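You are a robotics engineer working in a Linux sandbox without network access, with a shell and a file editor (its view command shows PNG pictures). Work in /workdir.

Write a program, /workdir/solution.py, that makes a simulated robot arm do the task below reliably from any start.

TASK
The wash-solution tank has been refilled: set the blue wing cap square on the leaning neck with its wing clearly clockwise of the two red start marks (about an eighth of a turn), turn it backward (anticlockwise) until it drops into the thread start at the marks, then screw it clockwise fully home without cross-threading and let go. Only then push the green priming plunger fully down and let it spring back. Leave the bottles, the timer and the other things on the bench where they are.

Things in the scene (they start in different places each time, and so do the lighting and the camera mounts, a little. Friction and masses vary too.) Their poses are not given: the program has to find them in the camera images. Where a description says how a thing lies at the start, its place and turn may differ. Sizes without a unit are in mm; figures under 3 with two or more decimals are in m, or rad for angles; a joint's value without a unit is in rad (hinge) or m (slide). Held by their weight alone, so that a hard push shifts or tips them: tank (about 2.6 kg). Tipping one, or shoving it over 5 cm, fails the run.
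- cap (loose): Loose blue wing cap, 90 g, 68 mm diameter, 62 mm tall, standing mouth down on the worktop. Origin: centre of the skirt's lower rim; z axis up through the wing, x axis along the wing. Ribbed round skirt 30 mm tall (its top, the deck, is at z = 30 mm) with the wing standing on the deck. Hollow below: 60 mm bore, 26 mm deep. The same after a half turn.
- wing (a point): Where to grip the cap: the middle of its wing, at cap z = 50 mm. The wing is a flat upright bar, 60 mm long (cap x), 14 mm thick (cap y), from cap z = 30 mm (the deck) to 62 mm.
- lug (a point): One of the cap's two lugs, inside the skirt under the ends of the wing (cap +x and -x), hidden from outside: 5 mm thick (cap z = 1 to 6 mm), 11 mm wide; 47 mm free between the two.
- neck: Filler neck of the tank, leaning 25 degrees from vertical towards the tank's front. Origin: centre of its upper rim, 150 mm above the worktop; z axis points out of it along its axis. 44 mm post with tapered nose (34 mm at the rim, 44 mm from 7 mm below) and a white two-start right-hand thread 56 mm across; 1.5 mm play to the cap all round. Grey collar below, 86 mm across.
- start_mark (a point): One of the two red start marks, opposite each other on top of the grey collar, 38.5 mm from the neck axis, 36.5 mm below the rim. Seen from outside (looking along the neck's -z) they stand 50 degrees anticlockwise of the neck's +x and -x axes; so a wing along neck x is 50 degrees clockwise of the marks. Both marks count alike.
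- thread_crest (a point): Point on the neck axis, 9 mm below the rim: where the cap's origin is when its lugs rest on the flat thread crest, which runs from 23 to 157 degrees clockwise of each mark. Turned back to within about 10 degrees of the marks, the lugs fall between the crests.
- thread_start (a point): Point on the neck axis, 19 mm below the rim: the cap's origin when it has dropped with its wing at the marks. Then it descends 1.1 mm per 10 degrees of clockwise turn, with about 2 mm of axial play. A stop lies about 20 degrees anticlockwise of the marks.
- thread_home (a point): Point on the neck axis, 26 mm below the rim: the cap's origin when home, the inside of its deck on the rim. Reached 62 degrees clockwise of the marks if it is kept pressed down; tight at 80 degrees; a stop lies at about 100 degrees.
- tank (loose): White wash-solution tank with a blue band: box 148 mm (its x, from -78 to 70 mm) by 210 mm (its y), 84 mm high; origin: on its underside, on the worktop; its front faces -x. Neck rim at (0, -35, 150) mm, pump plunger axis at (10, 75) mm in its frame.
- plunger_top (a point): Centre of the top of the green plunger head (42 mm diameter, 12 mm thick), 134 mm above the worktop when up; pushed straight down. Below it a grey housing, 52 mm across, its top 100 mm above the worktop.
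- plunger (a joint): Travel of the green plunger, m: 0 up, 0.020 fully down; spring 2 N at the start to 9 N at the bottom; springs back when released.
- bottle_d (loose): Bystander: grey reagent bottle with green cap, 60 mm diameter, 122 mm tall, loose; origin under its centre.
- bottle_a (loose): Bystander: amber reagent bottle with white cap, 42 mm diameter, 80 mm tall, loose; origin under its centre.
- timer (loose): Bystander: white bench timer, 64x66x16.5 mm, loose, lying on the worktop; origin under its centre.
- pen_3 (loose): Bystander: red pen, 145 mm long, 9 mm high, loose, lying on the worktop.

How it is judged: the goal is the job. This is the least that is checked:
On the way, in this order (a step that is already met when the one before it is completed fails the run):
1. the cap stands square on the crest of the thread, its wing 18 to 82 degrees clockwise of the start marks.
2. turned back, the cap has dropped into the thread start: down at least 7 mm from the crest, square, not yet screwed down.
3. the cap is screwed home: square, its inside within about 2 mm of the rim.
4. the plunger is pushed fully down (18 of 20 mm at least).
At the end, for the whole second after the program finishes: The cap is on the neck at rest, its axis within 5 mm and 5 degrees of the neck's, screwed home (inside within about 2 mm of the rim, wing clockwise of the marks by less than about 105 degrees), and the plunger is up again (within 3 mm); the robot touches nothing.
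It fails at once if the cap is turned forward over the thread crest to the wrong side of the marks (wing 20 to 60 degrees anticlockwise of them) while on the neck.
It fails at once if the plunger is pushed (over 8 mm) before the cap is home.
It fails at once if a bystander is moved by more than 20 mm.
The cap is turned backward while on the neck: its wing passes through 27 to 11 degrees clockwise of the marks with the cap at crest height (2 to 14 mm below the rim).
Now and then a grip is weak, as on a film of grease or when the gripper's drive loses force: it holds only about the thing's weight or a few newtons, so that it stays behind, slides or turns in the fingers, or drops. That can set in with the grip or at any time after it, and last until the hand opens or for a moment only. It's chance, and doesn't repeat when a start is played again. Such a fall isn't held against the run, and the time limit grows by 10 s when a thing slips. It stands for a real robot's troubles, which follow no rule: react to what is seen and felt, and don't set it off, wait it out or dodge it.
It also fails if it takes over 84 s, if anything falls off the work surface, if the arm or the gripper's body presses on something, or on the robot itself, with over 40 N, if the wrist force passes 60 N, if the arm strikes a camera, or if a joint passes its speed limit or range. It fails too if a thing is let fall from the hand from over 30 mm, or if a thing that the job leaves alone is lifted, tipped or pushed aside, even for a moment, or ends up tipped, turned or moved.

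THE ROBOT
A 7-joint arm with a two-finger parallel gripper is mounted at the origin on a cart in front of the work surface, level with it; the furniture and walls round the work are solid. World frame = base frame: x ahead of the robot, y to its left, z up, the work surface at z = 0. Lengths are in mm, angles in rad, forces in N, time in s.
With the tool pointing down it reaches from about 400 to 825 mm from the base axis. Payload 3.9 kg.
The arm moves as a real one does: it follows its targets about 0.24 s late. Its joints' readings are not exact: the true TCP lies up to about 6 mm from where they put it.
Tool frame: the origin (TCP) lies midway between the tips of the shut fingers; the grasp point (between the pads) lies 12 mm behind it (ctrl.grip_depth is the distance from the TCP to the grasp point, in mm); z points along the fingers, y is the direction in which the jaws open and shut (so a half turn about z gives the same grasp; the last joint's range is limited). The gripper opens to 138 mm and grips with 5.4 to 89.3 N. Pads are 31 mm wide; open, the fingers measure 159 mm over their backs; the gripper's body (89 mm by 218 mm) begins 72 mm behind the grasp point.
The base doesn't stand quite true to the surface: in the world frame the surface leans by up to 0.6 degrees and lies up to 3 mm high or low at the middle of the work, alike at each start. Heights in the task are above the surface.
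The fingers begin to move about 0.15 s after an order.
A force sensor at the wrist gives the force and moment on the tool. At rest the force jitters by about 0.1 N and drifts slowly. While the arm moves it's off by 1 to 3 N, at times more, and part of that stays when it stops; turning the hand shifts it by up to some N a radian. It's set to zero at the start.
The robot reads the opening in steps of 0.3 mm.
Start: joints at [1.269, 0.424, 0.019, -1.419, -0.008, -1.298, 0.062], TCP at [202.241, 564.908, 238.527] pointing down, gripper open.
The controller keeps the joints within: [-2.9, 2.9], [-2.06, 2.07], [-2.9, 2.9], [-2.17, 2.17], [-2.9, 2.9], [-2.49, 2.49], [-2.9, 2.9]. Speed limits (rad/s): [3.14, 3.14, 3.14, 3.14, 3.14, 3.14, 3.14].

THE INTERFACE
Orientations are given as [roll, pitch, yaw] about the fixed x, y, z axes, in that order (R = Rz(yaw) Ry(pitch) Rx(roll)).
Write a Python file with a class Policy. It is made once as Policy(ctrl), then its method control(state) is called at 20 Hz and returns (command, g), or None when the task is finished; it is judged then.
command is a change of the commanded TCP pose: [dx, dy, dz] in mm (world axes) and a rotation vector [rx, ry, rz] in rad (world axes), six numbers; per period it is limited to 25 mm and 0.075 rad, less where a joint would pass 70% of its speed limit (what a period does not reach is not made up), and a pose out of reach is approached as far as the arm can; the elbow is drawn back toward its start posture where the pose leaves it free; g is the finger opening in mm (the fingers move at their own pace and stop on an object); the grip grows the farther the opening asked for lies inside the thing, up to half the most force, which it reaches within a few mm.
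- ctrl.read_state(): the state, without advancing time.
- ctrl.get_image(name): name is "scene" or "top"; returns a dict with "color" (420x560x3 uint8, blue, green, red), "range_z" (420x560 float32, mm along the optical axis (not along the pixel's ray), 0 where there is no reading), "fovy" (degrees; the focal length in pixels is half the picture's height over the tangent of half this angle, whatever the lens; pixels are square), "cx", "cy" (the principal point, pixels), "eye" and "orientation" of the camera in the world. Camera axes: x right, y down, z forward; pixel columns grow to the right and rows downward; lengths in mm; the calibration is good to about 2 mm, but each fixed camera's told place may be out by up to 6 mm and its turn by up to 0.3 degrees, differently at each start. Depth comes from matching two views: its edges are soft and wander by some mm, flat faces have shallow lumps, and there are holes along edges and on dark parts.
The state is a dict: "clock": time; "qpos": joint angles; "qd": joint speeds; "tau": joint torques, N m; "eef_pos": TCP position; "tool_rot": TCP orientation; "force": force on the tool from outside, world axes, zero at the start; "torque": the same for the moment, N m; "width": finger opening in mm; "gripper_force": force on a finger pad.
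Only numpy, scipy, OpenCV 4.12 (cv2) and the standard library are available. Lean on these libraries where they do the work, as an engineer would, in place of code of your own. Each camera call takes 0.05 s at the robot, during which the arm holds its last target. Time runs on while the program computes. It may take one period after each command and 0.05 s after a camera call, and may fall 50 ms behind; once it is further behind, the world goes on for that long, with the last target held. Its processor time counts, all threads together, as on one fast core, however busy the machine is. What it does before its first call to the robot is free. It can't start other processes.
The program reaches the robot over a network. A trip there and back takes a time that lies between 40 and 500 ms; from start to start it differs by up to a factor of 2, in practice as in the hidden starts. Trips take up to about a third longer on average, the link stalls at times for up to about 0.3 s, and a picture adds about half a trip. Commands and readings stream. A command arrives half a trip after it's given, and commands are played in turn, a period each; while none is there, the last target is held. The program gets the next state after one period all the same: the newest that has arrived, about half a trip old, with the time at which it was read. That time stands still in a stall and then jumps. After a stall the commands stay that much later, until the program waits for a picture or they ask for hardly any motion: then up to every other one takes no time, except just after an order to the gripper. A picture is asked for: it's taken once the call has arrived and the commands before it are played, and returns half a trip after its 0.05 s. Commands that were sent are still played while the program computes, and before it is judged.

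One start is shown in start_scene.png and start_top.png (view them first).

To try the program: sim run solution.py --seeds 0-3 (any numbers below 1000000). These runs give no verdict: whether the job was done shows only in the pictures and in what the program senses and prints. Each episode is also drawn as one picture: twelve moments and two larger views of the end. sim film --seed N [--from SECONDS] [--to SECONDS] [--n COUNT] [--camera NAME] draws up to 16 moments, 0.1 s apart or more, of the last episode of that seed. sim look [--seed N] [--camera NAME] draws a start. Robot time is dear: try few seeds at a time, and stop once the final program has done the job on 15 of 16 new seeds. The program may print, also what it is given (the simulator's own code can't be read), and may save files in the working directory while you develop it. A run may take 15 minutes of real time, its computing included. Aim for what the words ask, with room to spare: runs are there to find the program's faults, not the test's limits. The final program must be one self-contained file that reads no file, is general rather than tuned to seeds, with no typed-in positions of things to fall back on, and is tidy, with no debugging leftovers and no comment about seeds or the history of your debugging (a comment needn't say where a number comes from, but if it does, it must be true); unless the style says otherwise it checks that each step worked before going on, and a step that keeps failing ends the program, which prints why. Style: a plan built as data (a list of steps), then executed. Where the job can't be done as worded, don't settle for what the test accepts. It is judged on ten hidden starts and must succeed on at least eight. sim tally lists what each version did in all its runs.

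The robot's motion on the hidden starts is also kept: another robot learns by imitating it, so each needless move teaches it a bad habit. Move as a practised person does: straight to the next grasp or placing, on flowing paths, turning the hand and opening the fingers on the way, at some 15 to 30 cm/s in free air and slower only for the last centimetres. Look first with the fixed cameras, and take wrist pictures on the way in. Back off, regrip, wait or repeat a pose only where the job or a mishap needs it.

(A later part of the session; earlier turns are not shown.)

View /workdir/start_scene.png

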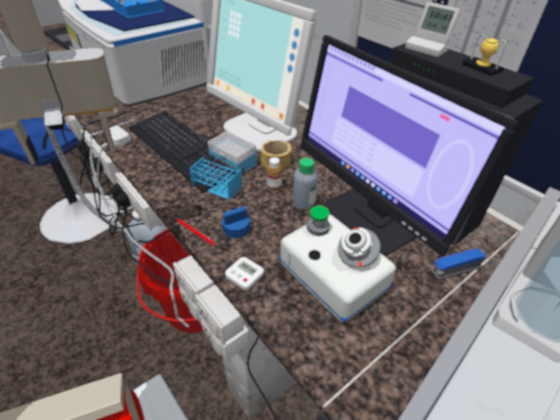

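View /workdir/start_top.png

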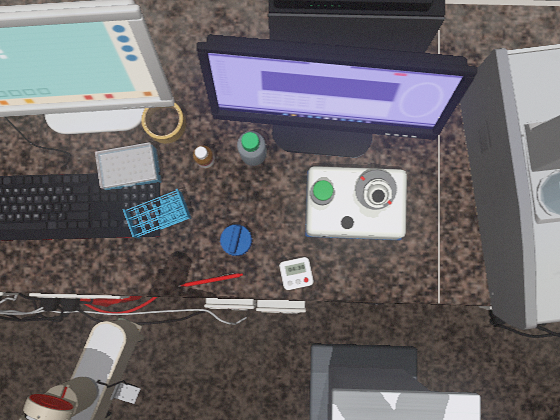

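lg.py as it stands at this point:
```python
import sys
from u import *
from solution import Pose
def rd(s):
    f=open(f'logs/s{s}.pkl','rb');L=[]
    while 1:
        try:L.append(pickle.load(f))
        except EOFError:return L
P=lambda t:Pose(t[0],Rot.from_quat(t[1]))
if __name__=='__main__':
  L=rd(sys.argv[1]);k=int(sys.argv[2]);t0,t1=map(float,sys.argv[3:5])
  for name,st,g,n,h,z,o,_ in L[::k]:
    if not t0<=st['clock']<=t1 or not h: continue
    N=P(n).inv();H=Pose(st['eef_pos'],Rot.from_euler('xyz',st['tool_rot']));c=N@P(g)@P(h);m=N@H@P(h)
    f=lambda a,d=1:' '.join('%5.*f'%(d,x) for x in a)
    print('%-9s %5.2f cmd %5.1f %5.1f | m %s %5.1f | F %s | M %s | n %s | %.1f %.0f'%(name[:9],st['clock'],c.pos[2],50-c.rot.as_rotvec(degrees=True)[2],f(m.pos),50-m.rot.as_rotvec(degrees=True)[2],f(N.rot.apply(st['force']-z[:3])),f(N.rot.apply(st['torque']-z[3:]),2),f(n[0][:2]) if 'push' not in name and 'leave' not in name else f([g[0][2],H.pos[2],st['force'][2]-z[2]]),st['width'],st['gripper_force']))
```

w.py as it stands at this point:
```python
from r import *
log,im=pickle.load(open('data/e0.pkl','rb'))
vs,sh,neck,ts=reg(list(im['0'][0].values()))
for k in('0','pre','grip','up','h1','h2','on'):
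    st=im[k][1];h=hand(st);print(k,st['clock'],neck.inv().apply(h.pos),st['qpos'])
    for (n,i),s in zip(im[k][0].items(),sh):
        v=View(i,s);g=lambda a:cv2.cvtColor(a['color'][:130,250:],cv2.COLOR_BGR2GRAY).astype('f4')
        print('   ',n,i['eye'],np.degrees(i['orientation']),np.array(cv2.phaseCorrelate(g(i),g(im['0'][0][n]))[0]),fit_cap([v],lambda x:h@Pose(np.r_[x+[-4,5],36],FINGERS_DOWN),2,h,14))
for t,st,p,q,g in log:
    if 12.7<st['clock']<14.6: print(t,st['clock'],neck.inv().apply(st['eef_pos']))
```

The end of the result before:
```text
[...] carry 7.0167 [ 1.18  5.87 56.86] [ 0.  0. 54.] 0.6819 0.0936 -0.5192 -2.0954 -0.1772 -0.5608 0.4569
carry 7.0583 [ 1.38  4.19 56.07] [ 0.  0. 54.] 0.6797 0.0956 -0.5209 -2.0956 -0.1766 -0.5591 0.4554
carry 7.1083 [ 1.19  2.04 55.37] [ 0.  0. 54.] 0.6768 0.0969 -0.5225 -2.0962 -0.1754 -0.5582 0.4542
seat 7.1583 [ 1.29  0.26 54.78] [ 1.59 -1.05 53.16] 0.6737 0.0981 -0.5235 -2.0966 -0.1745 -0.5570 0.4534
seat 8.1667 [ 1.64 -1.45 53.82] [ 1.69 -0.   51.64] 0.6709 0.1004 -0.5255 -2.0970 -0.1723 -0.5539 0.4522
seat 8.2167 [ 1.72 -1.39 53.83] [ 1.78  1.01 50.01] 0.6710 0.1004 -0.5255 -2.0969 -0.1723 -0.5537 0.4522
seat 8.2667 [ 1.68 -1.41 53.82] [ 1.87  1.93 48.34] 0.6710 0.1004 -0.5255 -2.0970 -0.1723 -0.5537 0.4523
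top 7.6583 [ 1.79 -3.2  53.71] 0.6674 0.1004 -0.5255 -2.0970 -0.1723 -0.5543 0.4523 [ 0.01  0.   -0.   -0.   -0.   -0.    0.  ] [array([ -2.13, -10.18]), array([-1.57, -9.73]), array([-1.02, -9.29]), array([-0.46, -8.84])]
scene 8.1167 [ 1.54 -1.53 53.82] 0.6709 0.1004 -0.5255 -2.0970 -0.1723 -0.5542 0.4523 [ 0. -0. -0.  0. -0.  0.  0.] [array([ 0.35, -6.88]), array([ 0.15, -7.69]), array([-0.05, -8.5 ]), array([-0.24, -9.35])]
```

```bash
cd /workdir; cat > w.py <<'E'
from lg import *
L=rd(0);N0=[P(l[3]) for l in L if l[0]=='seat'][0].inv()
f=lambda a,d=1:' '.join('%6.*f'%(d,x) for x in a)
for i,(name,st,g,n,h,z,o,_) in enumerate(L):
    if not (9.3<st['clock']<20.1 and (i%6==0 or st['clock']>19.1)): continue
    H=Pose(st['eef_pos'],Rot.from_euler('xyz',st['tool_rot']));c=N0@P(g);m=N0@H
    print('%5.2f'%st['clock'],f(c.pos),'|',f(m.pos),'|',f((m.rot*c.rot.inv()).as_rotvec(degrees=True)[2:]),f(np.degrees(m.axis[:2]),2),'|',f(st['qpos'],3),'|',f(N0.rot.apply(st['force']-z[:3])),f(N0.rot.apply(st['torque']-z[3:]),2))
E
python3 w.py
```

```text
 9.62    1.8    0.1   33.1 |    1.9   -0.4   34.3 |   -0.0  -0.01  -0.02 |  0.643  0.155 -0.510 -2.105 -0.126 -0.489  0.422 |   -1.1   -1.0    9.2  -0.16   0.36   0.01
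 9.91    1.7    0.3   33.3 |    2.8   -0.2   33.6 |   -4.9   0.09   0.02 |  0.641  0.157 -0.510 -2.104 -0.124 -0.486  0.415 |   -1.0   -1.7   16.5  -0.35   0.37   0.01
10.22    1.7    0.6   33.3 |    2.8   -0.2   33.5 |  -15.3   0.10   0.02 |  0.641  0.157 -0.510 -2.104 -0.124 -0.486  0.414 |   -0.9   -2.0   16.7  -0.35   0.33  -0.00
10.51    1.5    0.9   33.3 |    3.7    1.9   33.0 |  -20.5   0.14   0.07 |  0.628  0.156 -0.492 -2.104 -0.133 -0.485  0.333 |    0.2   -1.6   19.1  -0.34   0.03  -0.11
10.79    1.4    1.1   33.3 |    3.3    1.2   32.7 |  -21.7   0.10   0.01 |  0.602  0.150 -0.464 -2.110 -0.148 -0.485  0.183 |   -1.1   -2.3   18.0  -0.34  -0.01  -0.09
11.09    1.2    1.3   32.1 |    3.1    0.6   32.4 |  -21.0   0.08  -0.02 |  0.573  0.144 -0.434 -2.115 -0.164 -0.485  0.015 |   -1.0   -2.1   16.5  -0.33  -0.02  -0.06
11.38    1.1    1.4   31.6 |    3.6   -0.9   32.4 |  -15.0   0.16  -0.11 |  0.549  0.138 -0.410 -2.119 -0.177 -0.485 -0.148 |    0.1   -1.8   13.7  -0.28  -0.46  -0.08
11.72    1.2    1.3   27.1 |    2.4    1.7   30.1 |   -4.6   0.06   0.00 |  0.525  0.138 -0.380 -2.125 -0.187 -0.480 -0.317 |    2.4   -0.1   -0.3  -0.08  -0.69  -0.03
12.00    1.3    1.3   23.6 |    2.2    1.7   29.9 |   -0.7   0.07   0.00 |  0.516  0.136 -0.371 -2.128 -0.192 -0.479 -0.380 |    3.2    0.2    0.0   0.04  -0.92  -0.00
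12.30    1.3    1.3   23.6 |    2.2    1.5   28.9 |    0.0   0.21   0.11 |  0.513  0.137 -0.369 -2.131 -0.190 -0.472 -0.396 |    1.6    1.0    0.8   0.16  -0.64   0.02
12.61    1.5    1.3   23.9 |    2.2    1.6   24.7 |    1.6   0.16   0.08 |  0.509  0.147 -0.369 -2.131 -0.184 -0.462 -0.401 |    2.9    1.5    0.7   0.22  -0.90   0.02
12.92    1.8    1.2   22.7 |    2.2    1.7   23.8 |   11.6   0.13   0.07 |  0.508  0.149 -0.368 -2.131 -0.183 -0.461 -0.402 |    3.4    1.0    0.7   0.14  -0.99   0.02
13.22    2.2    0.9   21.2 |    2.3    1.9   23.1 |   22.6   0.18   0.13 |  0.512  0.151 -0.373 -2.131 -0.179 -0.457 -0.363 |    3.5    0.5    0.6   0.09  -0.99   0.06
13.49    2.8    0.5   19.7 |    1.4    1.3   22.0 |   27.4   0.19   0.14 |  0.537  0.159 -0.402 -2.129 -0.162 -0.452 -0.226 |    6.5    1.1    4.4   0.25  -2.08   0.08
13.79    3.5    0.2   18.2 |    1.7    0.7   20.4 |   27.8   0.18   0.11 |  0.573  0.173 -0.446 -2.121 -0.133 -0.448 -0.025 |    7.6   -0.6    3.5   0.08  -2.07   0.06
14.12    4.0   -0.2   16.9 |    2.0    0.4   18.7 |   26.7   0.14   0.09 |  0.616  0.190 -0.498 -2.111 -0.093 -0.445  0.194 |    7.6    0.5    3.3   0.13  -1.95   0.06
14.41    4.6   -0.4   16.9 |    2.2    0.0   17.1 |   22.6   0.08   0.08 |  0.655  0.207 -0.546 -2.102 -0.050 -0.443  0.385 |    7.7    0.2    3.1   0.18  -1.80   0.06
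14.71    5.0   -0.5   17.0 |    2.0   -1.2   16.2 |   12.8  -0.00   0.02 |  0.695  0.225 -0.598 -2.092 -0.002 -0.444  0.571 |    4.4   -0.9   11.6   0.03  -1.12   0.08
14.99    5.2   -0.6   17.3 |    2.0   -1.1   16.2 |    6.5  -0.05   0.04 |  0.722  0.236 -0.632 -2.085  0.030 -0.447  0.684 |    3.7   -1.1   13.0   0.11  -0.94   0.11
15.30    5.5   -0.8   17.5 |    2.3   -0.7   16.2 |    4.5  -0.06   0.05 |  0.735  0.242 -0.648 -2.081  0.046 -0.448  0.737 |    4.4   -1.4   10.5   0.24  -0.94   0.20
15.61    5.7   -0.9   17.6 |    2.5   -0.4   16.2 |    4.3  -0.02   0.07 |  0.743  0.245 -0.657 -2.079  0.055 -0.448  0.764 |    4.9   -1.4    7.7   0.30  -0.93   0.30
15.91    6.0   -1.0   17.7 |    2.3   -0.3   16.3 |    4.3  -0.07   0.06 |  0.749  0.247 -0.664 -2.077  0.062 -0.450  0.788 |    4.2   -0.8    7.8   0.25  -0.86   0.34
16.18    6.3   -1.2   17.9 |    2.0   -0.3   16.5 |    4.6  -0.17   0.05 |  0.755  0.249 -0.671 -2.076  0.069 -0.453  0.810 |    4.2   -1.4    8.3   0.18  -0.90   0.37
16.51    6.5   -1.3   18.0 |    1.5   -0.3   16.6 |    4.6  -0.29   0.02 |  0.762  0.252 -0.680 -2.073  0.077 -0.456  0.835 |    4.2   -1.1    8.7   0.05  -0.95   0.45
16.82    6.7   -1.4   18.1 |    1.0   -0.2   16.9 |    5.1  -0.40  -0.13 |  0.770  0.255 -0.687 -2.071  0.078 -0.460  0.859 |    3.9   -1.2    7.7  -0.11  -1.00   0.51
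17.12    6.9   -1.6   18.2 |    0.7   -0.1   17.0 |    5.3  -0.47  -0.15 |  0.777  0.258 -0.695 -2.070  0.085 -0.462  0.881 |    3.7   -1.5    9.0  -0.31  -0.96   0.57
17.37    7.1   -1.7   18.4 |    0.4   -0.0   17.1 |    5.5  -0.52  -0.15 |  0.782  0.260 -0.702 -2.068  0.091 -0.464  0.900 |    2.9   -1.7    9.4  -0.41  -0.84   0.64
17.72    7.1   -1.7   18.5 |    0.3    0.0   17.2 |    3.5  -0.57  -0.14 |  0.789  0.263 -0.710 -2.066  0.101 -0.466  0.928 |    1.8   -0.9   10.0  -0.42  -0.71   0.67
18.01    7.2   -1.8   18.7 |    0.3    0.0   17.3 |    2.2  -0.59  -0.14 |  0.793  0.265 -0.716 -2.065  0.107 -0.467  0.945 |    2.6   -0.9    9.2  -0.40  -0.68   0.69
18.31    7.2   -1.8   18.7 |    0.3    0.0   17.3 |    1.9  -0.58  -0.15 |  0.794  0.265 -0.717 -2.065  0.108 -0.467  0.949 |    3.1   -1.1    6.9  -0.35  -0.75   0.66
18.62    7.2   -1.8   18.7 |    0.3    0.0   17.3 |    1.8  -0.59  -0.15 |  0.794  0.265 -0.718 -2.065  0.108 -0.467  0.950 |    2.9   -0.9    6.2  -0.39  -0.78   0.61
18.88    7.2   -1.8   18.7 |    0.2   -0.0   17.4 |    1.8  -0.59  -0.15 |  0.794  0.265 -0.718 -2.065  0.108 -0.467  0.950 |    3.2   -0.9    6.0  -0.37  -0.79   0.62
19.17    7.2   -1.8   18.7 |    0.2   -0.0   17.4 |    1.8  -0.59  -0.15 |  0.794  0.265 -0.718 -2.065  0.108 -0.467  0.950 |    3.2   -0.8    5.8  -0.35  -0.79   0.60
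19.22    7.2   -1.8   18.7 |    0.2    0.1   17.3 |    1.6  -0.59  -0.13 |  0.794  0.265 -0.718 -2.065  0.108 -0.467  0.954 |    3.7   -1.8    5.0  -0.14  -0.69   0.36
19.26    7.2   -1.8   18.7 |   -2.4    0.5   16.8 |    0.2  -0.89   0.00 |  0.794  0.266 -0.718 -2.066  0.117 -0.470  0.970 |   -0.8   -3.8    0.7  -0.33  -0.12   0.01
19.31    7.2   -1.8   19.9 |   -3.2    0.4   16.6 |    0.4  -1.01  -0.01 |  0.794  0.266 -0.718 -2.066  0.119 -0.472  0.965 |   -2.7   -2.3    0.8  -0.15   0.09  -0.00
19.37    7.3   -1.7   22.4 |   -0.9    0.9   17.2 |    0.2  -0.79   0.04 |  0.794  0.266 -0.718 -2.064  0.118 -0.471  0.967 |    0.8   -1.1    0.9  -0.02  -0.22   0.00
19.39    7.4   -1.3   26.3 |   -0.8    0.8   17.2 |    0.2  -0.80   0.03 |  0.794  0.266 -0.718 -2.063  0.119 -0.471  0.967 |   -0.5   -1.1    0.9  -0.03  -0.07   0.00
19.44    7.9   -0.4   31.6 |   -0.3    0.6   17.4 |    0.2  -0.76   0.02 |  0.793  0.266 -0.719 -2.063  0.119 -0.471  0.967 |   -0.7   -0.9    0.5  -0.05  -0.07   0.01
19.49    8.8    1.4   38.1 |    1.1    0.2   17.7 |    0.1  -0.62   0.02 |  0.793  0.266 -0.719 -2.061  0.118 -0.470  0.967 |    0.3   -1.1    0.9  -0.04  -0.12   0.00
19.57   10.3    4.6   45.6 |    3.1   -0.3   18.0 |    0.0  -0.43   0.02 |  0.791  0.266 -0.720 -2.059  0.118 -0.469  0.967 |    0.5   -0.9    1.0  -0.03  -0.13   0.01
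19.62   12.7    9.6   53.5 |    4.0   -0.7   18.1 |   -0.0  -0.34   0.01 |  0.790  0.266 -0.720 -2.058  0.118 -0.468  0.967 |    0.5   -0.5    0.9  -0.04  -0.12   0.01
19.67   16.0   16.9   61.2 |    4.7   -1.0   18.2 |   -0.1  -0.28   0.00 |  0.789  0.266 -0.721 -2.058  0.118 -0.468  0.967 |   -0.0   -0.5    1.1  -0.03  -0.11   0.01
19.72   20.1   26.4   67.9 |    5.2   -1.3   18.3 |   -0.8  -0.23  -0.01 |  0.789  0.266 -0.721 -2.057  0.118 -0.467  0.967 |    0.2   -1.0    1.3  -0.04  -0.12   0.01
19.76   24.5   37.3   72.7 |    5.5   -1.5   18.4 |   -2.1  -0.20  -0.02 |  0.789  0.266 -0.722 -2.057  0.119 -0.467  0.967 |   -0.0   -0.6    1.2  -0.01  -0.10   0.01
19.82   28.8   49.0   75.2 |    6.2   -2.2   18.8 |   -4.0  -0.13  -0.08 |  0.791  0.266 -0.725 -2.056  0.118 -0.468  0.970 |   -0.3   -1.0    1.1  -0.02  -0.08   0.01
19.86   32.7   61.0   75.3 |    6.7   -3.1   19.6 |   -6.0  -0.09  -0.20 |  0.794  0.266 -0.728 -2.055  0.114 -0.469  0.974 |   -0.0   -1.0   -0.1  -0.00  -0.12  -0.00
19.91   35.7   73.0   72.6 |    6.9   -4.6   21.8 |   -8.3  -0.14  -0.34 |  0.800  0.262 -0.735 -2.053  0.107 -0.476  0.981 |   -0.1   -1.1    0.3  -0.02  -0.10   0.00
19.97   37.3   83.6   67.3 |    7.7   -6.5   26.0 |  -10.5  -0.14  -0.48 |  0.812  0.255 -0.747 -2.050  0.096 -0.486  0.994 |    0.4   -3.0    0.2  -0.14  -0.11  -0.02
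19.99   37.3   92.2   59.9 |    8.0   -6.6   28.3 |  -12.2  -0.13  -0.52 |  0.820  0.252 -0.753 -2.049  0.090 -0.492  1.000 |    0.9   -3.5    0.6  -0.25  -0.13   0.01
20.04   36.0   98.4   51.4 |    8.7   -4.0   33.3 |  -13.5  -0.13  -0.43 |  0.840  0.244 -0.764 -2.044  0.078 -0.504  1.016 |   -0.8   -1.5    0.7  -0.04  -0.06   0.00
20.09   33.8  102.6   42.7 |    9.9   -0.8   38.9 |  -14.5  -0.14  -0.39 |  0.864  0.236 -0.777 -2.037  0.064 -0.520  1.036 |    0.3   -1.9   -0.1  -0.07  -0.08   0.01
```

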